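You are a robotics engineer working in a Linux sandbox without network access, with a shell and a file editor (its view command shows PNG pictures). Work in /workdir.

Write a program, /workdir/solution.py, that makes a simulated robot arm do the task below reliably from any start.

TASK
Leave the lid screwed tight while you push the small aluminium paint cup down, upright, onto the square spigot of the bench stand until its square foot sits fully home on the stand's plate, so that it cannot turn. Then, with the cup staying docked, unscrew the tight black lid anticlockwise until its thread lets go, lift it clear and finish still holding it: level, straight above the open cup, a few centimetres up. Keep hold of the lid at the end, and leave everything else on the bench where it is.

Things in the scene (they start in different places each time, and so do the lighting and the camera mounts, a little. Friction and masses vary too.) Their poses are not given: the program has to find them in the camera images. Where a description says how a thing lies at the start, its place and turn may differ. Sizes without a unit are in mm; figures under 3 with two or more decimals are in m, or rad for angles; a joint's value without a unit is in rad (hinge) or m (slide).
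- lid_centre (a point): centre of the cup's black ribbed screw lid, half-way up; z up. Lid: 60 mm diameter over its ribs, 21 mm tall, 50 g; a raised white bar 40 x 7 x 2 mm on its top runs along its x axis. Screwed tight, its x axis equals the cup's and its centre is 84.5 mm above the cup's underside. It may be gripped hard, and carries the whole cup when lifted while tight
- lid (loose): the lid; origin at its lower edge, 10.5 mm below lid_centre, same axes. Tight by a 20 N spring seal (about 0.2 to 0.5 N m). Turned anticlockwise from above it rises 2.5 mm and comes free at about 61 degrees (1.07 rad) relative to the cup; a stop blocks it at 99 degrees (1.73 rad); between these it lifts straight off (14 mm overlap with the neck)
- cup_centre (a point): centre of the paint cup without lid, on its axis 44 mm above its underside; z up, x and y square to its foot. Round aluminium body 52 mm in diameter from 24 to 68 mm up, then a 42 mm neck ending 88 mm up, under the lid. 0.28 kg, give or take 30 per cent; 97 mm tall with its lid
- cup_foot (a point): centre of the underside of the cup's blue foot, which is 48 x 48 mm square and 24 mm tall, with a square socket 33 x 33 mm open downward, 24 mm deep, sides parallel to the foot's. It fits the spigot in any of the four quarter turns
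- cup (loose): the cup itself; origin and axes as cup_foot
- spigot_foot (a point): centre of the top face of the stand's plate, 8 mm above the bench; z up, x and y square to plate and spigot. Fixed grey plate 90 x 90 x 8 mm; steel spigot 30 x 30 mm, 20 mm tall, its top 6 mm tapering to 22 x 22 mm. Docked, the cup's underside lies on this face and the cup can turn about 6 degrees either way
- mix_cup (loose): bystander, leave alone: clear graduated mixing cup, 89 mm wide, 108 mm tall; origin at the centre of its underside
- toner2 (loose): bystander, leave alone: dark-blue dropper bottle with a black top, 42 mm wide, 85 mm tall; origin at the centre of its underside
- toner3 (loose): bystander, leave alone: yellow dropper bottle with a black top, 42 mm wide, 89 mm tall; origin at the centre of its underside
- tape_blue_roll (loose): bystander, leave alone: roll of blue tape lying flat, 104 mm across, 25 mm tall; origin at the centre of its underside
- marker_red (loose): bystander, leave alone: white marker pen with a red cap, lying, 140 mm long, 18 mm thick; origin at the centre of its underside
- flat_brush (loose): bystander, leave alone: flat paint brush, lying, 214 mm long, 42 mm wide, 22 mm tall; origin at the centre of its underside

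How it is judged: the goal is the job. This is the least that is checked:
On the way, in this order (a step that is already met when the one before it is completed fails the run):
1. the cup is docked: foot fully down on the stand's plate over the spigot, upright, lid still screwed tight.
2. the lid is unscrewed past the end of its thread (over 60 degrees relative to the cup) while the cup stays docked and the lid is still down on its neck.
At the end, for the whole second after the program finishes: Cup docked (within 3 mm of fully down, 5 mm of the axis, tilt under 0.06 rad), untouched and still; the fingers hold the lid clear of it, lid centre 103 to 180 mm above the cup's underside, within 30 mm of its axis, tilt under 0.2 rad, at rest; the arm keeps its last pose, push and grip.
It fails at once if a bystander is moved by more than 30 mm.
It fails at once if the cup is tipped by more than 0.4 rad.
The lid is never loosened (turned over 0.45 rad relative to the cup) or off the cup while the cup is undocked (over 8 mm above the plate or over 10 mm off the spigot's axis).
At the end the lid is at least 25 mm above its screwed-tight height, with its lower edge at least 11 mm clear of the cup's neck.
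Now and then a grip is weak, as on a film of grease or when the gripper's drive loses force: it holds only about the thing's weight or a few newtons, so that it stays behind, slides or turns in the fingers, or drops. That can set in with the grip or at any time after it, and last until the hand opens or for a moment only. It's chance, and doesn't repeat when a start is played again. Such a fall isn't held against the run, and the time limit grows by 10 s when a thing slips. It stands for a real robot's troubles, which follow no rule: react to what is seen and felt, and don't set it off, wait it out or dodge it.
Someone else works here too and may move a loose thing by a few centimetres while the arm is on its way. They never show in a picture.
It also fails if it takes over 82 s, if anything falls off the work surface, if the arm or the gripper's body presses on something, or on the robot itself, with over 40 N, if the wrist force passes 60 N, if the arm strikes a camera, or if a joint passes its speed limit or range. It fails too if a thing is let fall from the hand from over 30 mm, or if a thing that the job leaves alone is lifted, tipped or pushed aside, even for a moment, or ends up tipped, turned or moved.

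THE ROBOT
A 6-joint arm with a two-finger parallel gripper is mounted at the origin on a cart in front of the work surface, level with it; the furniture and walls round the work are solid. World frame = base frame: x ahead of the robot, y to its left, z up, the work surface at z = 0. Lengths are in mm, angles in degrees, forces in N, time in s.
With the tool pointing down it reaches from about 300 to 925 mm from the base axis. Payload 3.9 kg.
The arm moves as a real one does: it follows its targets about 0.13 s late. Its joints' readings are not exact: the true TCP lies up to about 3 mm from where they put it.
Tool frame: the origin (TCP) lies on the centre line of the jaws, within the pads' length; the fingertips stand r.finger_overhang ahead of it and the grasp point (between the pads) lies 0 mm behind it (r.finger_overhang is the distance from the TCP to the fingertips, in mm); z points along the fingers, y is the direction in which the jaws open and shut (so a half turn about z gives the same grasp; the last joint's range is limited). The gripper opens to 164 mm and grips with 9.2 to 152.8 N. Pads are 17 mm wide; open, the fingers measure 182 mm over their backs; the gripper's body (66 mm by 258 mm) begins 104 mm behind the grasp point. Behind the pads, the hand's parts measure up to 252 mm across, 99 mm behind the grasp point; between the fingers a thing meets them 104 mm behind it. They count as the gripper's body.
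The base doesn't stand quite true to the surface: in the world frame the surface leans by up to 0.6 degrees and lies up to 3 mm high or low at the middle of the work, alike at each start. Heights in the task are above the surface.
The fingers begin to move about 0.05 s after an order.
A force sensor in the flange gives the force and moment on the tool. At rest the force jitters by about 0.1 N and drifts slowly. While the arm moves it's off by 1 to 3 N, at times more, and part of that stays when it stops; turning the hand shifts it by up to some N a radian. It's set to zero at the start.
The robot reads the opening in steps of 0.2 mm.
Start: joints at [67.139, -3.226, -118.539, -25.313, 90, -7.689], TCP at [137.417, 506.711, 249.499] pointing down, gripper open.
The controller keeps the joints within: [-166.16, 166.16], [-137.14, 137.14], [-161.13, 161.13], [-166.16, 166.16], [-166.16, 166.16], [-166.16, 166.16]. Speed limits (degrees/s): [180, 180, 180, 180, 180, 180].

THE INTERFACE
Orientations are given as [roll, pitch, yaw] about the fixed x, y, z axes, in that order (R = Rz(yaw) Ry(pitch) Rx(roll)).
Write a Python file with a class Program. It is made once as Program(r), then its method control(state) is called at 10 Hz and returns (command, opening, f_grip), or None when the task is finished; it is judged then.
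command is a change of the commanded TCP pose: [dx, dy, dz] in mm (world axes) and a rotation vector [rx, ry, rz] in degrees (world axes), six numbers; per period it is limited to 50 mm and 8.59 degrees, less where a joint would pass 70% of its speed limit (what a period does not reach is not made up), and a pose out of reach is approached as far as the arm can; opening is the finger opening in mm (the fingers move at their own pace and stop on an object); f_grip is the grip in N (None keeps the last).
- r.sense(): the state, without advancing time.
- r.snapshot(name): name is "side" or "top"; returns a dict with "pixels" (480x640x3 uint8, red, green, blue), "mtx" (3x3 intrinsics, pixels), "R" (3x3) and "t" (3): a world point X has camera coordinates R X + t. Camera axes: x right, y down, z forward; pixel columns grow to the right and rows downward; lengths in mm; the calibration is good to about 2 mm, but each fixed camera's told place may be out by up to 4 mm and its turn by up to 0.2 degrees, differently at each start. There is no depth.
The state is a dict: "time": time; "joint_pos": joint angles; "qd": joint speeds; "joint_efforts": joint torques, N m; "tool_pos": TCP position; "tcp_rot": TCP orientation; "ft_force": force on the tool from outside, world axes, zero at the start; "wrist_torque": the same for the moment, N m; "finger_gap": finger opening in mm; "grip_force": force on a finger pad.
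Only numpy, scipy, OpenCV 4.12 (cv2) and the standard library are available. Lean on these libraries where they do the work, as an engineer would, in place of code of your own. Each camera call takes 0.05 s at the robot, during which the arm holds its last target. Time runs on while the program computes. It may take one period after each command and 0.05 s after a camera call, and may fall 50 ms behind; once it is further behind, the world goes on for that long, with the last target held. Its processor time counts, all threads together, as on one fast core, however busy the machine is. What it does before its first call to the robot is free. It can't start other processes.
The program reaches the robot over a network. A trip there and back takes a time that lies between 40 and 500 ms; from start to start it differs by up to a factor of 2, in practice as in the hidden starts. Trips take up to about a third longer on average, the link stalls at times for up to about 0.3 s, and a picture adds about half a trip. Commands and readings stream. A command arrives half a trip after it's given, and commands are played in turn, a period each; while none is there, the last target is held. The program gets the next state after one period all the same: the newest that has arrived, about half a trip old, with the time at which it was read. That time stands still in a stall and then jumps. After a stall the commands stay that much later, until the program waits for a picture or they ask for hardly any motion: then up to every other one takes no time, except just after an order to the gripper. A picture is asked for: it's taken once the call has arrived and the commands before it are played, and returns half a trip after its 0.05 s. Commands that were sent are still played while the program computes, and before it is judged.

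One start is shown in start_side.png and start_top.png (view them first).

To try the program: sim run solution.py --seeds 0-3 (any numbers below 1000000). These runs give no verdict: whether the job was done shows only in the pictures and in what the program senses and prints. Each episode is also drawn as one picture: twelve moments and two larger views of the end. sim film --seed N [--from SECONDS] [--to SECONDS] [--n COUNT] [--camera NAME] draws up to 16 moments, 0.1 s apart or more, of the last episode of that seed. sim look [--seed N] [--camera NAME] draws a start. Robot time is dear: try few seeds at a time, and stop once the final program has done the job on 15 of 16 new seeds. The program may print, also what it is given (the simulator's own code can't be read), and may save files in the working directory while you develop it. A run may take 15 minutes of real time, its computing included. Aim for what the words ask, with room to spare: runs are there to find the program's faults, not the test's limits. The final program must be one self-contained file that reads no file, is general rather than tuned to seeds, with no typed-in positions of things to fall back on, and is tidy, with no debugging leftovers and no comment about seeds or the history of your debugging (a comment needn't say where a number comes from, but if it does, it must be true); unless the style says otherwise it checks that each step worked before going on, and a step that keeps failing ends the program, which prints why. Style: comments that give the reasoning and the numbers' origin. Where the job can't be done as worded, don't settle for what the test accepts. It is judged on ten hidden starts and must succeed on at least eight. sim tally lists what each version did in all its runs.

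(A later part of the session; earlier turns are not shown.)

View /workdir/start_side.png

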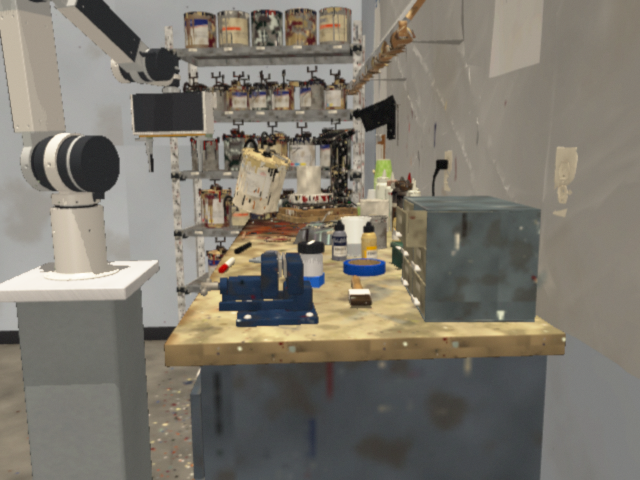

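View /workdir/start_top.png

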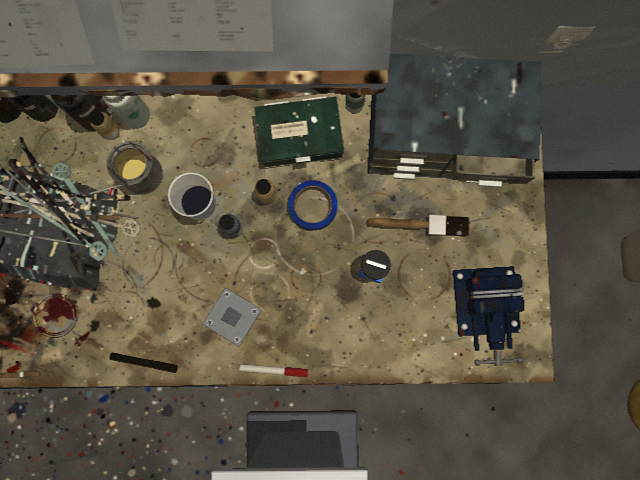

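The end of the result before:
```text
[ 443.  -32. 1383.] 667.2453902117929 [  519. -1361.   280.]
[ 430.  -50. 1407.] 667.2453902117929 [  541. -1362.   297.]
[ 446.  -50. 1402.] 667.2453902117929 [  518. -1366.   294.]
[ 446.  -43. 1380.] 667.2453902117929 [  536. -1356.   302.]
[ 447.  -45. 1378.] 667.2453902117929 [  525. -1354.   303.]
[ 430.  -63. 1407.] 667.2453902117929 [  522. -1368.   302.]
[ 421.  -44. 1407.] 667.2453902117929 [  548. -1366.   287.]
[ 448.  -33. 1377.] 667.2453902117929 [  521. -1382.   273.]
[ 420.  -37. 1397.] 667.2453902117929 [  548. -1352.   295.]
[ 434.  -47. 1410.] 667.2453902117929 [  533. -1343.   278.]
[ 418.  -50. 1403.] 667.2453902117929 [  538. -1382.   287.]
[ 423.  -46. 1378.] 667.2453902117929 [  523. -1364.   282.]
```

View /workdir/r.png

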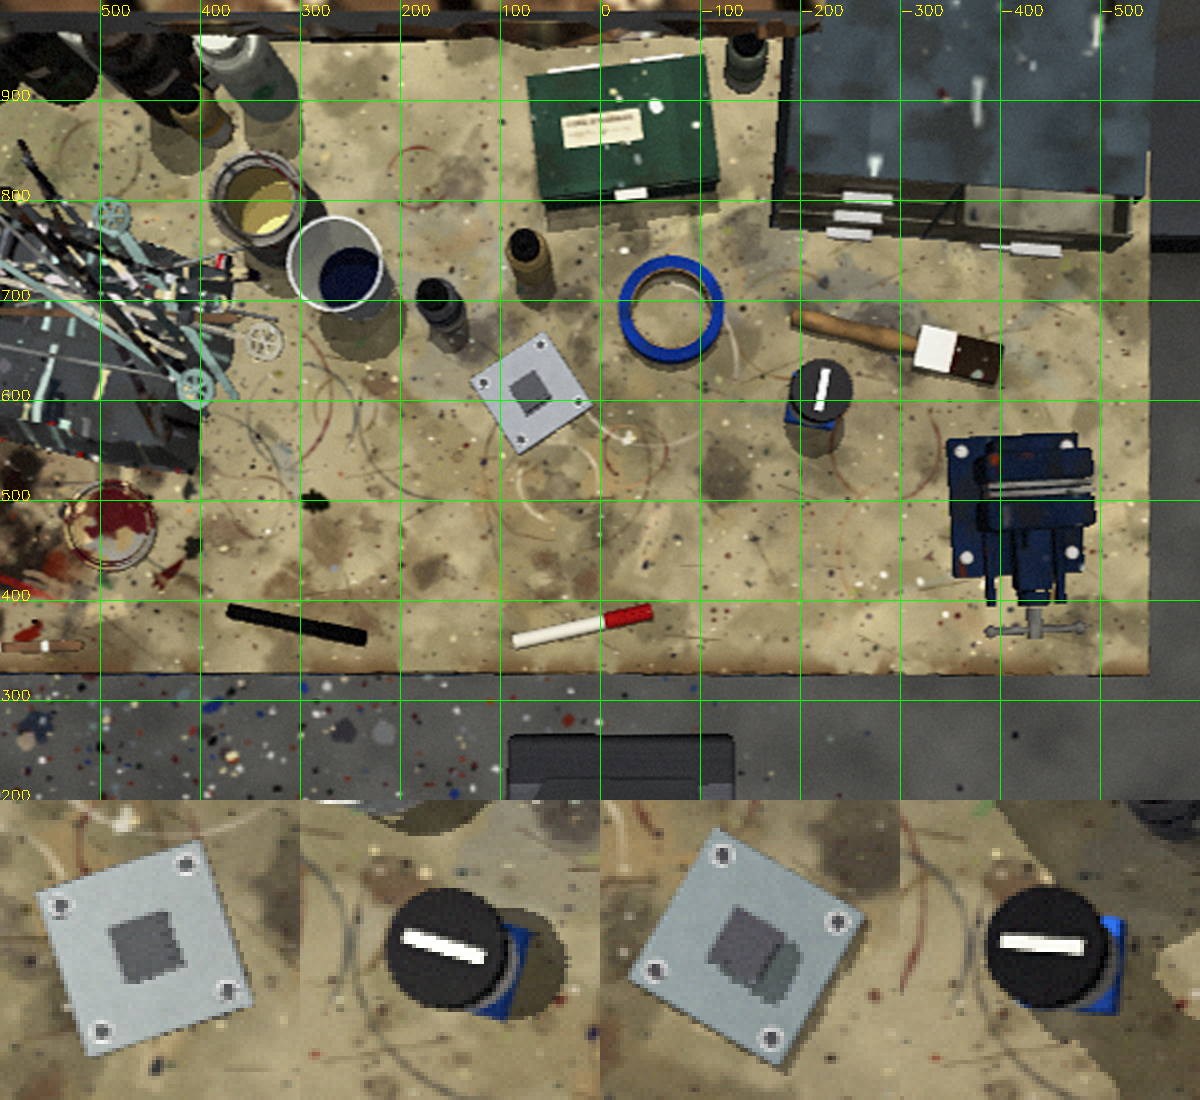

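```bash
cd /workdir; cat > vis.py <<'E'
import cv2
import numpy as np
from scipy.optimize import least_squares
from scipy.spatial.transform import Rotation
from scipy.special import expit

cv2.setNumThreads(1)

# ---- Sizes from the task description (mm) ----
LID_R, LID_H = 30.0, 21.0
LID_MID = 84.5            # centre of the tight lid above the cup's underside
BAR_TOP = 97.0            # top of the white bar above the cup's underside
PLATE_TOP = 8.0
SPIGOT_H = 20.0

# ---- Vision ----
# The stretch of bench that is searched: from its front edge to the furniture at
# the back and sides. One map cell is about one pixel of the top camera.
MAP_X, MAP_Y, CELL = (300.0, 800.0), (-400.0, 420.0), 2.0


def rot2(deg):
    c, s = np.cos(np.radians(deg)), np.sin(np.radians(deg))
    return np.array([[c, -s], [s, c]])


def wrap(deg, period):
    """The equivalent of an angle that is nearest to zero."""
    return (deg + period / 2) % period - period / 2


def soft_box(p, half_x, half_y, blur):
    return expit((half_x - abs(p[..., 0])) / blur) * expit((half_y - abs(p[..., 1])) / blur)


def soft_disc(p, radius, blur):
    return expit((radius - np.linalg.norm(p, axis=-1)) / blur)


def cell_grid(radius):
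    """Offsets (x, y) of the map cells in a square window."""
    a = np.arange(-(radius // CELL), radius // CELL + 1) * CELL
    return np.stack(np.meshgrid(a, a), axis=-1)


class TopView:
    """One picture from the top camera, read on level planes of known height."""

    def __init__(self, shot):
        self.rgb = np.asarray(shot["pixels"], np.float32)
        self.K, self.R, self.t = (np.asarray(shot[k], float) for k in ("mtx", "R", "t"))
        self.grey = self.rgb.mean(axis=2)
        # Blue against red tells grey metal from the tan bench, in light or shade.
        red, blue = self.rgb[..., 0], self.rgb[..., 2]
        self.blueness = (blue - red) / (blue + red + 20)

    def homography(self, z):
        return self.K @ np.column_stack([self.R[:, 0], self.R[:, 1], self.R[:, 2] * z + self.t])

    def map(self, image, z):
        """The image laid on the plane at height z; columns run along x, rows along y."""
        cells = np.array([[CELL, 0, MAP_X[0]], [0, CELL, MAP_Y[0]], [0, 0, 1]])
        size = int(np.ptp(MAP_X) / CELL), int(np.ptp(MAP_Y) / CELL)
        return cv2.warpPerspective(image, self.homography(z) @ cells, size,
                                   flags=cv2.INTER_LINEAR | cv2.WARP_INVERSE_MAP)

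    def search(self, image, z, model, radius, angles):
        """Best normalised correlation with a model: score, (x, y, yaw)."""
        plane, grid, best = self.map(image, z), cell_grid(radius), (-1.0, None)
        for yaw in angles:
            template = model(grid @ rot2(yaw)).astype(np.float32)
            _, score, _, at = cv2.minMaxLoc(cv2.matchTemplate(plane, template, cv2.TM_CCOEFF_NORMED))
            if score > best[0]:
                xy = np.array([MAP_X[0], MAP_Y[0]]) + CELL * (np.array(at) + len(grid) // 2)
                best = score, np.append(xy, yaw)
        return best

    def refine(self, image, z, model, pose, keep):
        """Sub-pixel pose from the raw pixels that `keep` picks: correlation, (x, y, yaw)."""
        H = self.homography(z)
        u, v = cv2.perspectiveTransform(pose[None, None, :2], H)[0, 0].astype(int)
        uv = np.mgrid[max(u - 45, 0):min(u + 46, 640), max(v - 45, 0):min(v + 46, 480)].reshape(2, -1).T
        xy = cv2.perspectiveTransform(uv[None].astype(float), np.linalg.inv(H))[0]
        used = keep((xy - pose[:2]) @ rot2(pose[2]))
        xy, seen = xy[used], image[uv[used, 1], uv[used, 0]].astype(float)
        seen = (seen - seen.mean()) / (seen.std() + 1e-9)

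        def shape(q):
            return model((xy - q[:2]) @ rot2(q[2]))

        first = np.append(pose, np.polyfit(shape(pose), seen, 1))
        fit = least_squares(lambda q: q[3] * shape(q) + q[4] - seen, first,
                            loss="soft_l1", f_scale=0.3, max_nfev=20, xtol=1e-5).x
        return np.corrcoef(shape(fit), seen)[0, 1], fit[:3]

    def lid(self, z):
        """(x, y, yaw) of the white bar on the black lid whose top is at height z, or None."""
        def bar(p):
            return soft_box(p, 20, 3.5, 0.6)

        def bar_on_disc(p):
            return bar(p) + 0.4 * (1 - soft_disc(p, LID_R, 1.0))

        _, pose = self.search(self.grey, z, bar_on_disc, 26, range(0, 180, 10))
        match, pose = self.refine(self.grey, z, bar, pose,
                                  lambda p: np.linalg.norm(p, axis=1) < LID_R - 4)
        self.dbg = (_, match)
        return pose if match > 0.9 else None

    def stand(self):
        """(x, y, yaw) of the stand's grey plate, or None."""
        def plate(p):
            return soft_box(p, 45, 45, 0.7)

        def rim(p):
            return abs(abs(p).max(axis=1) - 45) < 9

        # Clipped at neutral grey, so that really blue things do not outshine the plate.
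        greyness = np.minimum(self.blueness, 0.03)
        z = 0.75 * PLATE_TOP    # the outline is that of the top face and a little of the sides
        _, pose = self.search(greyness, z, plate, 64, range(0, 90, 10))
        match, pose = self.refine(greyness, z, plate, pose, rim)
        self.dbg = (_, match)
        return pose if match > 0.75 else None
E
cat > tv.py <<'E'
from vis import *
import pickle,time
out=[]
for i in range(12):
    d=pickle.load(open(f'data/s{i}.pkl','rb'))
    t=time.process_time();v=TopView(d['top']);l=v.lid(97);a=v.dbg;t1=time.process_time();s=v.stand();t2=time.process_time()
    print(i,np.round(l,1),np.round(a,2),np.round(s,1) if s is not None else s,np.round(v.dbg,2),round(t1-t,3),round(t2-t1,3))
    if s is not None:
        H=v.homography(8)@np.vstack([np.column_stack([rot2(s[2]),s[:2]]),[0,0,1]])@np.array([[.5,0,-62.25],[0,.5,-62.25],[0,0,1]])
        im=cv2.warpPerspective(d['top']['pixels'][...,::-1],H,(250,250),flags=cv2.INTER_CUBIC|cv2.WARP_INVERSE_MAP)
        cv2.rectangle(im,(34,34),(215,215),(0,0,255));out.append(im)
cv2.imwrite('r.png',np.vstack([np.hstack(out[i:i+4]) for i in (0,4,8)]))
E
python tv.py
```

View /workdir/r.png

```text
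0 [570.8 178.2  74.4] [0.91 0.99] [493.4 -39.6  18.2] [0.97 0.96] 0.105 0.069
1 [533.5  75.1 150.1] [0.93 0.98] [ 449.3 -230.3   54.2] [0.96 0.97] 0.122 0.061
2 [ 545.8 -193.5  100.6] [0.93 0.97] [558.6   4.5  62.7] [0.96 0.96] 0.118 0.054
3 [ 508.  -227.1  153.5] [0.91 0.99] [505.9 210.1  82.8] [0.97 0.98] 0.108 0.052
4 [531.9 109.8  24. ] [0.92 0.99] [443.6 -68.5  63.6] [0.96 0.98] 0.102 0.062
5 [587.5 212.1  18.3] [0.94 0.99] [487.5 -83.4  76.5] [0.96 0.97] 0.102 0.062
6 [ 400.5 -222.4   82.8] [0.89 0.98] [533.7 184.1  53.4] [0.95 0.97] 0.111 0.072
7 [522.2 -57.4  18.3] [0.96 0.99] [527.3 197.8  25.8] [0.94 0.97] 0.091 0.056
8 [606.  116.5 145.8] [0.92 0.99] [ 537.8 -120.6   79.8] [0.98 0.97] 0.091 0.052
9 [462.4  91.2 130. ] [0.96 0.99] [ 524.4 -240.7   27.3] [0.97 0.98] 0.095 0.059
10 [ 597.5 -210.1  169.7] [0.94 0.98] [606.9  68.5  33.5] [0.94 0.97] 0.096 0.067
11 [563.5 186.7  86. ] [0.92 0.99] [458.  -64.4  60.3] [0.98 0.97] 0.102 0.053
```

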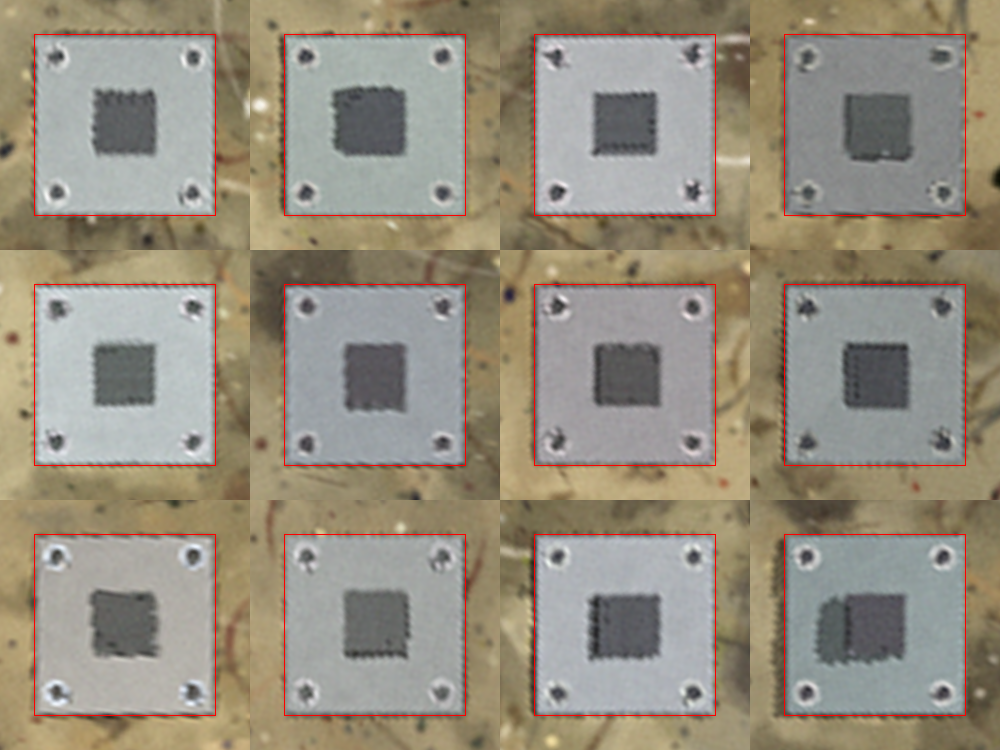

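```bash
cd /workdir; cat vis.py > exp1.py; cat >> exp1.py <<'E'
import pickle
class Program:
    def __init__(s,r):
        s.r=r; s.st=r.sense(); s.pos=np.array(s.st['tool_pos']); s.yaw=s.st['tcp_rot'][2]; s.op=164; s.f=20; s.log=[]; s.shots=[]; s.tag=''
        s.g=s.run()
    def control(s,st):
        s.st=st
        try: c=next(s.g)
        except StopIteration:
            pickle.dump((s.log,s.shots),open('/workdir/data/e1.pkl','wb')); return None
        s.log.append((s.tag,st,s.pos.copy(),s.yaw,s.op)); return c,s.op,s.f
    def move(s,p,yaw=None,v=300,w=90):
        d=np.array(p)-s.pos; dy=0 if yaw is None else yaw-s.yaw
        n=int(max(np.linalg.norm(d)/v*15,abs(dy)/w*15,3))
        u=np.linspace(0,1,n+1);u=np.diff(u*u*(3-2*u))
        for k in u:
            s.pos=s.pos+d*k; s.yaw+=dy*k; yield [*(d*k),0,0,dy*k]
    def wait(s,n):
        for _ in range(n): yield [0]*6
    def look(s,z=97):
        sh=s.r.snapshot('top'); s.shots.append(sh); v=TopView(sh); l=v.lid(z); print(s.st['time'],s.pos.round(),l,v.dbg); return v,l
    def run(s):
        v,l=s.look(); p=v.stand(); print(p)
        yield from s.move([l[0]-170,l[1],200],0); yield from s.wait(3); s.look()
        yield from s.move([l[0]-130,l[1],130],0); yield from s.wait(3); s.look()
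        yield from s.move([l[0]-90,l[1],130],0); yield from s.wait(3); l2=s.look()[1]
        if l2 is not None: l=l2
        s.op=100
        yield from s.move([l[0],l[1],130],0); yield from s.wait(3); s.look(); s.shots.append(s.r.snapshot('side'))
        yield from s.move([l[0],l[1],84.5],0,100); yield from s.wait(5)
        s.tag='gripA'; s.op=40; yield from s.wait(15); s.op=90; yield from s.wait(8)
        s.tag='turn'; yield from s.move(s.pos,-90); yield from s.wait(5)
        s.tag='gripB'; s.op=40; yield from s.wait(15); s.op=90; yield from s.wait(8)
        s.tag='away'; q=s.pos.copy()
        yield from s.move([l[0],l[1],130],0); yield from s.move([l[0]-150,l[1],130],0); yield from s.wait(3); l2=s.look()[1]
        off=q[:2]-l2[:2]; print('off',off)
        yield from s.move([l[0],l[1],130],0);yield from s.move(q,0,100); yield from s.wait(3)
        s.tag='gripC'; s.op=40; s.f=60; yield from s.wait(15)
        s.tag='push'
        for i in range(20):
            if s.st['ft_force'][2]>15: break
            s.pos[2]-=.2; yield [0,0,-.2,0,0,0]
        yield from s.wait(8)
        s.tag='lift'; yield from s.move(q+[0,0,40],0,100); yield from s.wait(8)
        s.tag='carry'; yield from s.move([*(p[:2]+off),q[2]+40],wrap(p[2]-l2[2],90),200); yield from s.wait(8)
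        s.tag='insert'
        for i in range(40):
            if s.st['ft_force'][2]>10: break
            d=1.5 if i<18 else .4
            s.pos[2]-=d; yield [0,0,-d,0,0,0]
        yield from s.wait(8); s.shots.append(s.r.snapshot('side'))
        s.tag='lat'
        for i in range(25):
            if abs(s.st['ft_force'][1])>12: break
            s.pos[1]+=.2; yield [0,.2,0,0,0,0]
        yield from s.wait(8)
        yield from s.move([*(p[:2]+off),s.pos[2]+.5]); yield from s.wait(5)
        s.tag='twist'
        for i in range(70):
            if abs(s.st['wrist_torque'][2])>.9 or np.linalg.norm(s.st['ft_force'])>30: break
            d=2 if i<45 else 1
            s.yaw+=d; dz=d*2.5/61 if 3<i<34 else 0; s.pos[2]+=dz; yield [0,0,dz,0,0,d]
        yield from s.wait(8)
        s.tag='back'; yield from s.move(s.pos,s.yaw-20); yield from s.wait(5)
        s.tag='off'; yield from s.move(s.pos+[0,0,45],None,50); yield from s.wait(8)
E
sim run exp1.py --seeds 0-0
cat > show.py <<'E'
import pickle,sys,numpy as np
np.set_printoptions(precision=2,suppress=True,linewidth=200,floatmode='fixed')
log,shots=pickle.load(open(sys.argv[1],'rb'))
for tag,st,p,y,op in log:
    if len(sys.argv)>2 and tag not in sys.argv[2:]: continue
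    print(tag,'%.2f'%st['time'],'z%.1f'%p[2],st['tool_pos']-p,'y%.1f %.1f'%(y,st['tcp_rot'][2]-y),st['ft_force'],st['wrist_torque'],op,'%.1f %.0f'%(st['finger_gap'],st['grip_force']))
E
python show.py data/e1.pkl gripA gripB gripC push lift insert lat
```

```text
seed 0: ran (48.69 s)
  peaks (forces smoothed over 0.04 s; joint_speed as a share of its limit): {'wrist_N': 23.66, 'joint_speed': 0.48}
  printed:
    0.0 [137. 506. 249.] [570.81576406 178.15357551  74.41554047] (0.9123492240905762, np.float64(0.9858222845813734))
    [493.43784832 -39.60269662  18.16613567]
    2.7917 [401. 178. 200.] [570.81845733 178.1562791   74.42007365] (0.9132058620452881, np.float64(0.9863727949105843))
    4.05 [441. 178. 130.] [570.80913132 178.13421464  74.42124135] (0.9119314551353455, np.float64(0.9860109939179542))
    5.2083 [481. 178. 130.] [570.80978684 178.13814649  74.39142335] (0.912851095199585, np.float64(0.9859812246451813))
    6.4583 [571. 178. 130.] None (0.5683951377868652, np.float64(0.7048120675916582))
    17.6583 [421. 178. 130.] [573.10739983 178.07223994  74.29169833] (0.9052544236183167, np.float64(0.9845426214052012))
    off [-2.29761299  0.06590655]
seed 0 drawn, picture: /workdir/pics/film_13_0.png
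1 run
gripA 8.64 z84.5 [0.09 0.32 1.19] y0.0 -0.0 [ 6.21 -7.70 -0.36] [-0.27 -0.23 -0.08] 40 100.0 0
gripA 8.74 z84.5 [0.27 0.35 0.86] y0.0 -0.0 [ 6.36 -7.55  0.27] [-0.27 -0.25 -0.07] 40 100.0 0
gripA 8.85 z84.5 [0.31 0.38 0.84] y0.0 -0.0 [ 6.58 -7.36  0.10] [-0.26 -0.25 -0.08] 40 100.0 0
gripA 8.96 z84.5 [0.29 0.36 0.78] y0.0 -0.0 [ 6.67 -7.47  0.28] [-0.26 -0.23 -0.08] 40 100.0 0
gripA 9.05 z84.5 [0.21 0.35 0.69] y0.0 -0.0 [ 6.30 -7.70  0.05] [-0.27 -0.23 -0.07] 40 100.0 0
gripA 9.16 z84.5 [0.16 0.33 0.59] y0.0 -0.0 [ 6.52 -7.43  0.21] [-0.27 -0.24 -0.08] 40 90.7 0
gripA 9.26 z84.5 [0.17 0.36 0.63] y0.0 -0.0 [ 6.13 -7.61  0.31] [-0.26 -0.24 -0.08] 40 76.6 0
gripA 9.36 z84.5 [0.19 0.35 0.63] y0.0 -0.0 [ 6.33 -7.33  0.15] [-0.26 -0.23 -0.07] 40 61.8 0
gripA 9.44 z84.5 [0.15 0.38 0.58] y0.0 -0.0 [ 6.23 -7.13  0.65] [-0.18 -0.23 -0.09] 40 58.4 20
gripA 9.55 z84.5 [0.17 0.37 0.62] y0.0 -0.0 [ 6.37 -7.12  0.40] [-0.17 -0.22 -0.08] 40 58.4 20
gripA 9.66 z84.5 [0.17 0.37 0.61] y0.0 -0.0 [ 6.38 -7.37  0.21] [-0.16 -0.23 -0.08] 40 58.4 20
gripA 9.75 z84.5 [0.15 0.35 0.60] y0.0 -0.0 [ 6.13 -7.39  0.30] [-0.17 -0.23 -0.08] 40 58.4 20
gripA 9.84 z84.5 [0.14 0.33 0.55] y0.0 -0.0 [ 6.40 -7.42  0.43] [-0.17 -0.23 -0.08] 40 58.4 20
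gripA 9.96 z84.5 [0.17 0.34 0.61] y0.0 -0.0 [ 6.51 -7.31  0.42] [-0.18 -0.22 -0.08] 40 58.4 20
gripA 10.04 z84.5 [0.20 0.36 0.63] y0.0 -0.0 [ 6.14 -7.24  0.48] [-0.17 -0.22 -0.09] 40 58.4 20
gripA 10.16 z84.5 [0.19 0.34 0.60] y0.0 -0.0 [ 6.46 -7.11  0.42] [-0.17 -0.23 -0.09] 90 58.4 20
gripA 10.26 z84.5 [0.15 0.38 0.59] y0.0 -0.0 [ 6.20 -7.09  0.38] [-0.17 -0.24 -0.08] 90 58.4 20
gripA 10.33 z84.5 [0.15 0.34 0.58] y0.0 -0.0 [ 6.42 -7.10  0.15] [-0.18 -0.22 -0.08] 90 58.4 20
gripA 10.45 z84.5 [0.17 0.35 0.61] y0.0 -0.0 [ 6.36 -7.13  0.21] [-0.16 -0.23 -0.08] 90 58.4 20
gripA 10.55 z84.5 [0.11 0.31 0.53] y0.0 -0.0 [ 6.53 -7.03  0.30] [-0.17 -0.22 -0.08] 90 58.4 20
gripA 10.66 z84.5 [0.19 0.32 0.58] y0.0 -0.0 [ 6.78 -7.73  0.30] [-0.25 -0.24 -0.07] 90 67.5 0
gripA 10.76 z84.5 [0.16 0.37 0.59] y0.0 -0.0 [ 6.35 -7.77  0.31] [-0.27 -0.23 -0.07] 90 81.8 0
gripA 10.84 z84.5 [0.14 0.37 0.59] y0.0 -0.0 [ 6.60 -7.52  0.37] [-0.27 -0.24 -0.08] 90 88.5 0
gripB 12.96 z84.5 [0.13 0.32 0.56] y-90.0 1.2 [ -0.61 -16.68   0.62] [-0.59  0.01 -0.16] 40 90.1 0
gripB 13.06 z84.5 [0.21 0.35 0.65] y-90.0 1.0 [ -0.66 -16.61   0.26] [-0.59  0.02 -0.16] 40 90.1 0
gripB 13.16 z84.5 [0.19 0.35 0.62] y-90.0 0.9 [ -0.77 -16.61   0.49] [-0.59  0.01 -0.15] 40 90.1 0
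gripB 13.24 z84.5 [0.13 0.35 0.54] y-90.0 0.9 [ -0.69 -16.53   0.57] [-0.58  0.01 -0.16] 40 90.1 0
gripB 13.36 z84.5 [0.14 0.34 0.52] y-90.0 0.9 [ -1.00 -16.42   0.38] [-0.59  0.02 -0.15] 40 90.1 0
gripB 13.45 z84.5 [0.14 0.32 0.52] y-90.0 0.9 [ -1.05 -16.49   0.47] [-0.57  0.02 -0.15] 40 81.8 0
gripB 13.55 z84.5 [0.16 0.35 0.54] y-90.0 0.9 [ -0.89 -16.58   0.38] [-0.58  0.01 -0.16] 40 67.7 0
gripB 13.65 z84.5 [0.09 0.35 0.49] y-90.0 0.9 [ -0.88 -15.91   0.46] [-0.57  0.02 -0.14] 40 57.1 20
gripB 13.76 z84.5 [0.09 0.33 0.45] y-90.0 0.9 [ -0.56 -16.79   0.39] [-0.64 -0.02 -0.15] 40 57.1 20
gripB 13.85 z84.5 [0.14 0.33 0.51] y-90.0 0.9 [ -0.41 -16.84   0.39] [-0.64 -0.03 -0.15] 40 57.1 20
gripB 13.96 z84.5 [0.12 0.31 0.50] y-90.0 0.9 [ -0.77 -16.85   0.79] [-0.63 -0.02 -0.15] 40 57.1 20
gripB 14.04 z84.5 [0.14 0.33 0.54] y-90.0 0.9 [ -0.54 -16.67   0.46] [-0.64 -0.02 -0.15] 40 57.1 20
gripB 14.14 z84.5 [0.11 0.37 0.52] y-90.0 0.9 [ -0.41 -16.90   0.15] [-0.64 -0.02 -0.14] 40 57.1 20
gripB 14.25 z84.5 [0.12 0.35 0.50] y-90.0 0.9 [ -0.57 -16.81   0.66] [-0.64 -0.03 -0.15] 40 57.1 20
gripB 14.34 z84.5 [0.13 0.30 0.48] y-90.0 0.9 [ -0.67 -16.91   0.43] [-0.64 -0.03 -0.14] 40 57.1 20
gripB 14.43 z84.5 [0.14 0.33 0.50] y-90.0 0.9 [ -0.40 -17.23   0.05] [-0.64 -0.03 -0.14] 90 57.1 20
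gripB 14.56 z84.5 [0.14 0.32 0.51] y-90.0 0.8 [ -0.55 -17.12   0.70] [-0.64 -0.01 -0.14] 90 57.1 20
gripB 14.65 z84.5 [0.10 0.32 0.49] y-90.0 0.8 [ -0.61 -16.93   0.39] [-0.64 -0.02 -0.14] 90 57.1 20
gripB 14.75 z84.5 [0.11 0.30 0.50] y-90.0 0.8 [ -0.72 -17.04   0.49] [-0.63 -0.02 -0.15] 90 57.1 20
gripB 14.84 z84.5 [0.13 0.32 0.50] y-90.0 0.8 [ -0.61 -17.10   0.40] [-0.64 -0.03 -0.14] 90 57.1 20
gripB 14.96 z84.5 [0.10 0.31 0.48] y-90.0 0.8 [ -1.01 -16.52   0.11] [-0.60  0.04 -0.15] 90 66.2 0
gripB 15.05 z84.5 [0.08 0.31 0.46] y-90.0 0.8 [ -0.89 -16.80   0.44] [-0.59  0.03 -0.15] 90 79.2 0
gripB 15.16 z84.5 [0.13 0.31 0.50] y-90.0 0.8 [ -0.93 -16.65   0.06] [-0.59  0.02 -0.16] 90 88.8 0
gripC 19.86 z84.5 [ 0.28  0.55 11.01] y0.0 -2.3 [ 6.51 -7.88 -0.49] [-0.27 -0.25 -0.08] 40 90.1 0
gripC 19.94 z84.5 [0.04 0.45 5.03] y0.0 -2.3 [ 6.23 -7.65 -0.53] [-0.27 -0.22 -0.09] 40 90.1 0
gripC 20.06 z84.5 [0.03 0.39 1.34] y0.0 -2.3 [ 6.88 -7.48 -0.26] [-0.25 -0.24 -0.08] 40 90.1 0
gripC 20.14 z84.5 [0.19 0.42 0.89] y0.0 -2.3 [ 6.47 -7.52  0.35] [-0.26 -0.25 -0.08] 40 90.1 0
gripC 20.26 z84.5 [0.35 0.40 0.89] y0.0 -2.3 [ 6.80 -7.12  0.38] [-0.27 -0.24 -0.08] 40 90.1 0
gripC 20.36 z84.5 [0.28 0.40 0.79] y0.0 -2.3 [ 6.54 -7.18  0.31] [-0.27 -0.24 -0.09] 40 81.8 0
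gripC 20.46 z84.5 [0.21 0.43 0.71] y0.0 -2.3 [ 6.79 -7.46  0.26] [-0.27 -0.24 -0.09] 40 67.7 0
gripC 20.57 z84.5 [0.18 0.36 0.64] y0.0 -2.3 [ 6.81 -7.75  0.56] [-0.33 -0.24 -0.09] 40 57.7 60
gripC 20.67 z84.5 [0.22 0.37 0.68] y0.0 -2.3 [ 6.83 -7.57  0.82] [-0.33 -0.24 -0.08] 40 57.7 60
gripC 20.77 z84.5 [0.21 0.35 0.65] y0.0 -2.3 [ 6.56 -7.69  1.23] [-0.33 -0.17 -0.07] 40 57.7 60
gripC 20.86 z84.5 [0.19 0.37 0.64] y0.0 -2.3 [ 6.68 -7.90  1.40] [-0.33 -0.18 -0.08] 40 57.7 60
gripC 20.96 z84.5 [0.25 0.36 0.69] y0.0 -2.3 [ 6.71 -7.74  1.56] [-0.34 -0.16 -0.08] 40 57.7 60
gripC 21.05 z84.5 [0.23 0.39 0.68] y0.0 -2.3 [ 6.59 -7.80  1.68] [-0.33 -0.17 -0.09] 40 57.7 60
gripC 21.16 z84.5 [0.20 0.40 0.61] y0.0 -2.3 [ 6.54 -7.90  1.55] [-0.34 -0.17 -0.09] 40 57.7 60
gripC 21.27 z84.5 [0.26 0.36 0.67] y0.0 -2.3 [ 6.57 -7.58  1.87] [-0.34 -0.16 -0.09] 40 57.7 60
push 21.37 z84.3 [0.22 0.34 0.85] y0.0 -2.3 [ 6.57 -7.65  1.87] [-0.33 -0.16 -0.08] 40 57.7 60
push 21.46 z84.1 [0.23 0.36 1.05] y0.0 -2.3 [ 6.58 -7.46  1.78] [-0.33 -0.17 -0.09] 40 57.7 60
push 21.57 z83.9 [0.20 0.34 1.22] y0.0 -2.3 [ 6.80 -7.51  2.07] [-0.33 -0.17 -0.07] 40 57.7 60
push 21.65 z83.7 [0.20 0.38 1.41] y0.0 -2.3 [ 6.66 -7.45  2.23] [-0.33 -0.17 -0.08] 40 57.7 60
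push 21.76 z83.5 [0.21 0.36 1.64] y0.0 -2.3 [ 6.38 -7.63  2.37] [-0.32 -0.16 -0.09] 40 57.7 60
push 21.87 z83.3 [0.25 0.39 1.77] y0.0 -2.3 [ 5.92 -7.93  4.52] [-0.37  0.05 -0.09] 40 57.7 60
push 21.97 z83.1 [0.31 0.39 1.95] y0.0 -2.3 [ 4.96 -8.20  6.41] [-0.46  0.26 -0.09] 40 57.7 60
push 22.04 z82.9 [0.44 0.41 2.17] y0.0 -2.3 [ 4.29 -8.36  7.49] [-0.53  0.39 -0.08] 40 57.7 60
push 22.17 z82.7 [0.59 0.40 2.32] y0.0 -2.3 [ 3.36 -8.71  9.62] [-0.61  0.63 -0.09] 40 57.7 60
push 22.26 z82.5 [0.70 0.49 2.46] y0.0 -2.3 [ 2.96 -8.74 10.85] [-0.65  0.78 -0.10] 40 57.7 60
push 22.37 z82.3 [0.88 0.49 2.64] y0.0 -2.3 [ 2.65 -8.12 12.38] [-0.61  0.86 -0.10] 40 57.7 60
push 22.47 z82.1 [1.06 0.52 2.82] y0.0 -2.3 [ 2.43 -8.28 12.70] [-0.56  0.85 -0.09] 40 57.7 60
push 22.56 z81.9 [1.22 0.55 3.06] y0.0 -2.3 [ 2.08 -8.90 14.53] [-0.65  1.03 -0.10] 40 57.7 60
push 22.66 z81.9 [1.28 0.58 2.93] y0.0 -2.3 [ 1.55 -8.86 15.72] [-0.66  1.10 -0.11] 40 57.7 60
push 22.77 z81.9 [1.46 0.59 2.89] y0.0 -2.3 [ 1.70 -8.64 16.32] [-0.60  1.08 -0.10] 40 57.7 60
push 22.87 z81.9 [1.59 0.67 2.85] y0.0 -2.3 [ 2.50 -8.10 16.90] [-0.55  1.02 -0.10] 40 57.7 60
push 22.96 z81.9 [1.62 0.67 2.73] y0.0 -2.3 [ 1.23 -8.28 17.48] [-0.60  1.12 -0.12] 40 57.7 60
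push 23.07 z81.9 [1.72 0.60 2.61] y0.0 -2.3 [ 0.96 -8.99 18.34] [-0.62  1.20 -0.12] 40 57.7 60
push 23.15 z81.9 [1.73 0.67 2.52] y0.0 -2.3 [ 1.21 -8.83 18.44] [-0.63  1.24 -0.10] 40 57.7 60
push 23.27 z81.9 [1.70 0.64 2.48] y0.0 -2.3 [ 1.17 -8.90 18.44] [-0.63  1.25 -0.11] 40 57.7 60
push 23.36 z81.9 [1.71 0.67 2.47] y0.0 -2.3 [ 1.13 -8.94 18.79] [-0.62  1.26 -0.11] 40 57.7 60
lift 23.44 z85.1 [ 1.74  0.66 -0.65] y0.0 -2.3 [ 0.94 -8.63 18.51] [-0.63  1.25 -0.12] 40 57.7 60
lift 23.57 z92.9 [ 1.72  0.64 -8.57] y0.0 -2.3 [ 1.19 -8.93 18.60] [-0.63  1.25 -0.11] 40 57.7 60
lift 23.66 z103.2 [  1.72   0.68 -18.80] y0.0 -2.3 [ 1.06 -8.86 18.59] [-0.62  1.25 -0.12] 40 57.7 60
lift 23.77 z113.5 [  1.74   0.65 -29.08] y0.0 -2.3 [ 1.01 -9.00 18.61] [-0.63  1.26 -0.11] 40 57.7 60
lift 23.85 z121.3 [  1.77   0.68 -36.91] y0.0 -2.3 [ 0.99 -8.87 18.59] [-0.63  1.27 -0.10] 40 57.7 60
lift 23.96 z124.5 [  1.35   0.56 -39.72] y0.0 -2.3 [ 5.31 -7.70 15.21] [-0.41  0.26 -0.11] 40 57.7 60
lift 24.06 z124.5 [ -1.77   0.02 -38.59] y0.0 -2.3 [ 5.36 -7.89 -7.68] [-0.30 -0.03 -0.09] 40 57.7 60
lift 24.06 z124.5 [ -1.77   0.02 -38.59] y0.0 -2.3 [ 5.36 -7.89 -7.68] [-0.30 -0.03 -0.09] 40 57.7 60
lift 24.06 z124.5 [ -1.77   0.02 -38.59] y0.0 -2.3 [ 5.36 -7.89 -7.68] [-0.30 -0.03 -0.09] 40 57.7 60
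lift 24.36 z124.5 [-0.10  0.33 -9.87] y0.0 -2.3 [ 6.19 -7.57 -3.37] [-0.29 -0.23 -0.08] 40 57.7 60
lift 24.46 z124.5 [ 0.36  0.40 -4.04] y0.0 -2.3 [ 6.12 -7.92 -3.36] [-0.27 -0.25 -0.09] 40 57.7 60
lift 24.54 z124.5 [ 0.05  0.33 -2.94] y0.0 -2.3 [ 6.26 -7.27 -4.86] [-0.25 -0.22 -0.07] 40 57.7 60
lift 24.67 z124.5 [-0.09  0.31 -0.72] y0.0 -2.3 [ 5.98 -7.28 -4.07] [-0.26 -0.24 -0.08] 40 57.7 60
lift 24.76 z124.5 [0.08 0.40 0.24] y0.0 -2.3 [ 5.75 -7.26 -4.35] [-0.27 -0.23 -0.08] 40 57.7 60
insert 27.35 z123.0 [0.21 0.45 2.15] y33.9 -2.3 [ 5.57 -2.90 -4.51] [-0.11 -0.20 -0.04] 40 57.7 60
insert 27.46 z121.5 [0.21 0.43 3.64] y33.9 -2.3 [ 5.35 -2.78 -4.53] [-0.11 -0.20 -0.04] 40 57.7 60
insert 27.57 z120.0 [0.18 0.43 5.10] y33.9 -2.3 [ 5.53 -2.79 -4.07] [-0.11 -0.21 -0.05] 40 57.7 60
insert 27.67 z118.5 [0.16 0.40 6.60] y33.9 -2.3 [ 5.22 -2.64 -4.27] [-0.11 -0.20 -0.05] 40 57.7 60
insert 27.74 z117.0 [0.18 0.41 8.13] y33.9 -2.3 [ 5.38 -2.74 -4.43] [-0.11 -0.20 -0.05] 40 57.7 60
insert 27.86 z115.5 [0.38 0.34 9.56] y33.9 -2.3 [ 5.33 -2.69 -3.81] [-0.10 -0.22 -0.04] 40 57.7 60
insert 27.96 z114.0 [0.38 0.31 9.81] y33.9 -2.3 [ 4.88 -3.08 -4.18] [-0.13 -0.19 -0.03] 40 57.7 60
insert 28.05 z112.5 [0.23 0.37 9.75] y33.9 -2.3 [ 4.95 -2.95 -3.64] [-0.12 -0.19 -0.03] 40 57.7 60
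insert 28.16 z111.0 [0.17 0.35 9.45] y33.9 -2.3 [ 5.16 -2.91 -4.01] [-0.12 -0.19 -0.04] 40 57.7 60
insert 28.26 z109.5 [0.18 0.34 9.38] y33.9 -2.3 [ 4.62 -2.76 -4.21] [-0.12 -0.20 -0.03] 40 57.7 60
insert 28.37 z108.0 [0.13 0.38 9.16] y33.9 -2.3 [ 4.92 -3.10 -3.45] [-0.12 -0.20 -0.03] 40 57.7 60
insert 28.42 z106.5 [0.19 0.37 9.95] y33.9 -2.3 [ 4.69 -2.89 -3.31] [-0.11 -0.21 -0.04] 40 57.7 60
insert 28.42 z105.0 [ 0.19  0.37 11.45] y33.9 -2.3 [ 4.69 -2.89 -3.31] [-0.11 -0.21 -0.04] 40 57.7 60
insert 28.42 z103.5 [ 0.19  0.37 12.95] y33.9 -2.3 [ 4.69 -2.89 -3.31] [-0.11 -0.21 -0.04] 40 57.7 60
insert 28.76 z102.0 [0.08 0.43 9.79] y33.9 -2.3 [ 5.20 -2.58 -3.76] [-0.10 -0.20 -0.05] 40 57.7 60
insert 28.87 z100.5 [ 0.11  0.38 11.09] y33.9 -2.3 [ 5.22 -2.37 -3.63] [-0.10 -0.21 -0.05] 40 57.7 60
insert 28.97 z99.0 [ 0.25  0.37 12.27] y33.9 -2.3 [ 5.41 -2.72 -3.27] [-0.11 -0.20 -0.04] 40 57.7 60
insert 29.06 z97.5 [ 0.20  0.32 12.63] y33.9 -2.3 [ 4.86 -2.69 -3.52] [-0.12 -0.19 -0.04] 40 57.7 60
insert 29.17 z97.1 [ 0.16  0.38 11.42] y33.9 -2.3 [ 5.03 -3.61 -3.85] [-0.13 -0.18 -0.04] 40 57.7 60
insert 29.27 z96.7 [ 0.12  0.35 10.28] y33.9 -2.3 [ 5.17 -3.29 -3.81] [-0.13 -0.20 -0.04] 40 57.7 60
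insert 29.36 z96.3 [0.12 0.35 9.29] y33.9 -2.3 [ 5.04 -3.33 -3.63] [-0.12 -0.19 -0.03] 40 57.7 60
insert 29.45 z95.9 [0.16 0.34 8.37] y33.9 -2.3 [ 4.85 -3.03 -3.87] [-0.13 -0.18 -0.04] 40 57.7 60
insert 29.56 z95.5 [0.10 0.33 7.08] y33.9 -2.3 [ 4.62 -2.83 -4.06] [-0.11 -0.18 -0.04] 40 57.7 60
insert 29.66 z95.1 [0.18 0.31 6.06] y33.9 -2.3 [ 5.23 -3.33 -4.23] [-0.14 -0.19 -0.04] 40 57.7 60
insert 29.77 z94.7 [0.17 0.31 4.84] y33.9 -2.3 [ 5.08 -2.78 -3.94] [-0.12 -0.19 -0.05] 40 57.7 60
insert 29.86 z94.3 [0.09 0.32 4.05] y33.9 -2.3 [ 5.26 -2.64 -3.84] [-0.11 -0.19 -0.03] 40 57.7 60
insert 29.97 z93.9 [0.10 0.33 3.77] y33.9 -2.3 [ 5.02 -2.53 -3.60] [-0.11 -0.19 -0.03] 40 57.7 60
insert 30.07 z93.5 [0.16 0.31 3.80] y33.9 -2.3 [ 5.09 -3.22 -3.74] [-0.12 -0.19 -0.04] 40 57.7 60
insert 30.15 z93.1 [0.13 0.33 3.81] y33.9 -2.3 [ 4.89 -3.19 -3.41] [-0.12 -0.19 -0.04] 40 57.7 60
insert 30.15 z92.7 [0.13 0.33 4.21] y33.9 -2.3 [ 4.89 -3.19 -3.41] [-0.12 -0.19 -0.04] 40 57.7 60
insert 30.36 z92.3 [0.17 0.32 3.80] y33.9 -2.3 [ 5.05 -3.20 -3.84] [-0.11 -0.20 -0.05] 40 57.7 60
insert 30.47 z91.9 [0.15 0.32 3.77] y33.9 -2.3 [ 5.54 -2.94 -3.82] [-0.12 -0.20 -0.04] 40 57.7 60
insert 30.56 z91.5 [0.16 0.32 3.83] y33.9 -2.3 [ 4.98 -3.31 -3.62] [-0.12 -0.20 -0.04] 40 57.7 60
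insert 30.64 z91.1 [0.15 0.31 3.87] y33.9 -2.3 [ 5.25 -3.05 -3.71] [-0.12 -0.19 -0.05] 40 57.7 60
insert 30.76 z90.7 [0.33 0.30 3.96] y33.9 -2.3 [ 4.42 -2.71 -0.46] [-0.07 -0.04 -0.04] 40 57.7 60
insert 30.86 z90.3 [0.64 0.22 4.29] y33.9 -2.3 [ 3.66 -2.30  3.20] [ 0.03  0.16 -0.05] 40 57.7 60
insert 30.97 z89.9 [0.92 0.17 4.55] y33.9 -2.3 [ 2.23 -2.21  8.08] [ 0.08  0.55 -0.04] 40 57.7 60
insert 31.04 z89.9 [1.17 0.09 4.49] y33.9 -2.3 [ 1.80 -2.69 10.28] [ 0.02  0.68 -0.04] 40 57.7 60
insert 31.16 z89.9 [ 1.60 -0.02  4.45] y33.9 -2.3 [ 0.89 -2.35 13.87] [-0.01  0.94 -0.04] 40 57.7 60
insert 31.27 z89.9 [ 1.91 -0.07  4.32] y33.9 -2.3 [ 0.52 -2.55 16.27] [ 0.02  1.11 -0.05] 40 57.7 60
insert 31.36 z89.9 [ 2.08 -0.14  4.16] y33.9 -2.3 [ 0.10 -2.40 17.79] [ 0.05  1.18 -0.04] 40 57.7 60
insert 31.47 z89.9 [ 2.22 -0.12  3.86] y33.9 -2.3 [-0.66 -2.01 19.07] [ 0.10  1.27 -0.04] 40 57.7 60
insert 31.56 z89.9 [ 2.37 -0.18  3.64] y33.9 -2.3 [-0.73 -2.15 20.32] [ 0.11  1.35 -0.04] 40 57.7 60
insert 31.67 z89.9 [ 2.52 -0.18  3.34] y33.9 -2.3 [-1.14 -2.09 21.54] [ 0.14  1.42 -0.04] 40 57.7 60
insert 31.77 z89.9 [ 2.65 -0.23  3.21] y33.9 -2.3 [-1.08 -1.81 22.27] [ 0.16  1.47 -0.04] 40 57.7 60
lat 31.85 z89.9 [ 2.68 -0.44  3.13] y33.9 -2.3 [-1.25 -1.60 22.72] [ 0.17  1.47 -0.04] 40 57.7 60
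lat 32.53 z89.9 [ 2.69 -0.64  3.14] y33.9 -2.3 [-0.99 -2.06 22.31] [ 0.17  1.48 -0.03] 40 57.7 60
lat 32.64 z89.9 [ 2.67 -0.82  3.11] y33.9 -2.3 [-1.23 -2.13 22.95] [ 0.18  1.47 -0.05] 40 57.7 60
lat 32.74 z89.9 [ 2.66 -1.06  3.13] y33.9 -2.3 [-1.09 -1.70 22.49] [ 0.17  1.48 -0.03] 40 57.7 60
lat 32.84 z89.9 [ 2.69 -1.25  3.13] y33.9 -2.3 [-1.00 -1.83 22.42] [ 0.16  1.48 -0.04] 40 57.7 60
lat 32.94 z89.9 [ 2.66 -1.45  3.11] y33.9 -2.3 [-1.28 -1.84 22.53] [ 0.16  1.49 -0.04] 40 57.7 60
lat 33.05 z89.9 [ 2.67 -1.64  3.13] y33.9 -2.3 [-1.11 -1.92 22.83] [ 0.17  1.48 -0.04] 40 57.7 60
lat 33.15 z89.9 [ 2.70 -1.79  3.15] y33.9 -2.3 [-0.94 -2.46 22.71] [ 0.02  1.46 -0.04] 40 57.7 60
lat 33.24 z89.9 [ 2.67 -1.96  3.11] y33.9 -2.3 [-0.96 -3.10 22.43] [-0.14  1.50 -0.04] 40 57.7 60
lat 33.34 z89.9 [ 2.71 -2.11  3.15] y33.9 -2.3 [-1.00 -3.65 22.54] [-0.28  1.49 -0.03] 40 57.7 60
lat 33.45 z89.9 [ 2.67 -2.21  3.11] y33.9 -2.3 [-0.95 -3.98 22.58] [-0.43  1.41 -0.05] 40 57.7 60
lat 33.53 z89.9 [ 2.67 -2.41  3.13] y33.9 -2.3 [-0.86 -4.68 22.49] [-0.53  1.40 -0.04] 40 57.7 60
lat 33.64 z89.9 [ 2.66 -2.57  3.15] y33.9 -2.3 [-0.54 -5.09 22.20] [-0.68  1.38 -0.04] 40 57.7 60
lat 33.74 z89.9 [ 2.68 -2.67  3.17] y33.9 -2.3 [-0.85 -5.79 21.86] [-0.81  1.34 -0.04] 40 57.7 60
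lat 33.85 z89.9 [ 2.69 -2.84  3.22] y33.9 -2.3 [-0.63 -6.34 22.23] [-0.96  1.33 -0.04] 40 57.7 60
lat 33.94 z89.9 [ 2.66 -2.98  3.19] y33.9 -2.3 [-0.63 -6.59 22.09] [-1.08  1.31 -0.03] 40 57.7 60
lat 34.05 z89.9 [ 2.69 -3.06  3.19] y33.9 -2.3 [-0.45 -7.20 22.26] [-1.20  1.26 -0.04] 40 57.7 60
lat 34.13 z89.9 [ 2.69 -3.27  3.22] y33.9 -2.3 [-0.31 -7.67 22.08] [-1.30  1.24 -0.04] 40 57.7 60
lat 34.24 z89.9 [ 2.75 -3.32  3.25] y33.9 -2.3 [ 0.89 -6.93 21.68] [-1.08  0.92 -0.05] 40 57.7 60
lat 34.33 z89.9 [ 2.78 -3.40  3.26] y33.9 -2.3 [ 0.66 -8.06 21.54] [-1.44  0.96 -0.06] 40 57.7 60
lat 34.45 z89.9 [ 2.85 -3.52  3.34] y33.9 -2.3 [ 0.83 -8.94 21.70] [-1.59  0.95 -0.04] 40 57.7 60
lat 34.55 z89.9 [ 2.87 -3.52  3.33] y33.9 -2.3 [ 1.51 -8.84 21.69] [-1.58  0.78 -0.04] 40 57.7 60
lat 34.65 z89.9 [ 2.90 -3.58  3.36] y33.9 -2.3 [ 1.95 -8.81 21.84] [-1.58  0.71 -0.04] 40 57.7 60
lat 34.74 z89.9 [ 2.91 -3.72  3.38] y33.9 -2.3 [ 1.75 -9.18 21.98] [-1.78  0.74 -0.04] 40 57.7 60
lat 34.83 z89.9 [ 2.90 -3.83  3.37] y33.9 -2.3 [ 1.81 -9.77 21.93] [-1.87  0.75 -0.03] 40 57.7 60
lat 34.95 z89.9 [ 2.87 -3.71  3.35] y33.9 -2.3 [  1.74 -10.27  21.60] [-1.97  0.76 -0.05] 40 57.7 60
lat 35.05 z89.9 [ 2.88 -3.64  3.35] y33.9 -2.4 [  1.56 -10.39  21.50] [-2.03  0.79 -0.04] 40 57.7 60
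lat 35.14 z89.9 [ 2.89 -3.49  3.34] y33.9 -2.4 [  1.62 -10.38  21.43] [-2.10  0.82 -0.06] 40 57.7 60
lat 35.23 z89.9 [ 2.94 -3.38  3.40] y33.9 -2.4 [  1.49 -10.54  21.89] [-2.15  0.85 -0.06] 40 57.7 60
lat 35.35 z89.9 [ 2.91 -3.24  3.38] y33.9 -2.4 [  1.15 -11.00  22.12] [-2.22  0.88 -0.05] 40 57.7 60
lat 35.45 z89.9 [ 2.91 -3.18  3.35] y33.9 -2.4 [  0.93 -11.04  21.86] [-2.24  0.89 -0.05] 40 57.7 60
lat 35.54 z89.9 [ 2.91 -3.14  3.38] y33.9 -2.4 [  1.07 -11.30  21.80] [-2.25  0.91 -0.05] 40 57.7 60
lat 35.65 z89.9 [ 2.93 -3.15  3.39] y33.9 -2.4 [  0.93 -11.39  21.85] [-2.25  0.90 -0.03] 40 57.7 60
lat 35.75 z90.0 [ 2.94 -1.82  3.24] y33.9 -2.4 [  1.00 -11.41  21.56] [-2.25  0.90 -0.05] 40 57.7 60
lat 35.85 z90.3 [2.94 0.57 3.02] y33.9 -2.4 [  1.14 -11.40  21.77] [-2.25  0.90 -0.06] 40 57.7 60
lat 35.94 z90.4 [2.96 1.85 2.92] y33.9 -2.4 [  0.90 -11.55  21.68] [-2.25  0.90 -0.05] 40 57.7 60
lat 36.04 z90.4 [2.93 1.85 2.88] y33.9 -2.4 [  0.92 -11.24  21.85] [-2.24  0.90 -0.06] 40 57.7 60
lat 36.15 z90.4 [2.93 1.86 2.89] y33.9 -2.4 [  0.78 -11.33  21.93] [-2.25  0.90 -0.05] 40 57.7 60
lat 36.25 z90.4 [2.93 1.77 2.90] y33.9 -2.4 [ 1.35 -9.98 21.76] [-1.93  0.84 -0.06] 40 57.7 60
lat 36.35 z90.4 [2.89 0.88 2.88] y33.9 -2.3 [ 0.41 -6.71 21.04] [-0.92  0.93 -0.06] 40 57.7 60
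lat 36.44 z90.4 [2.81 0.53 2.74] y33.9 -2.3 [ 1.29 -2.59 21.52] [ 0.01  0.72 -0.07] 40 57.7 60
```

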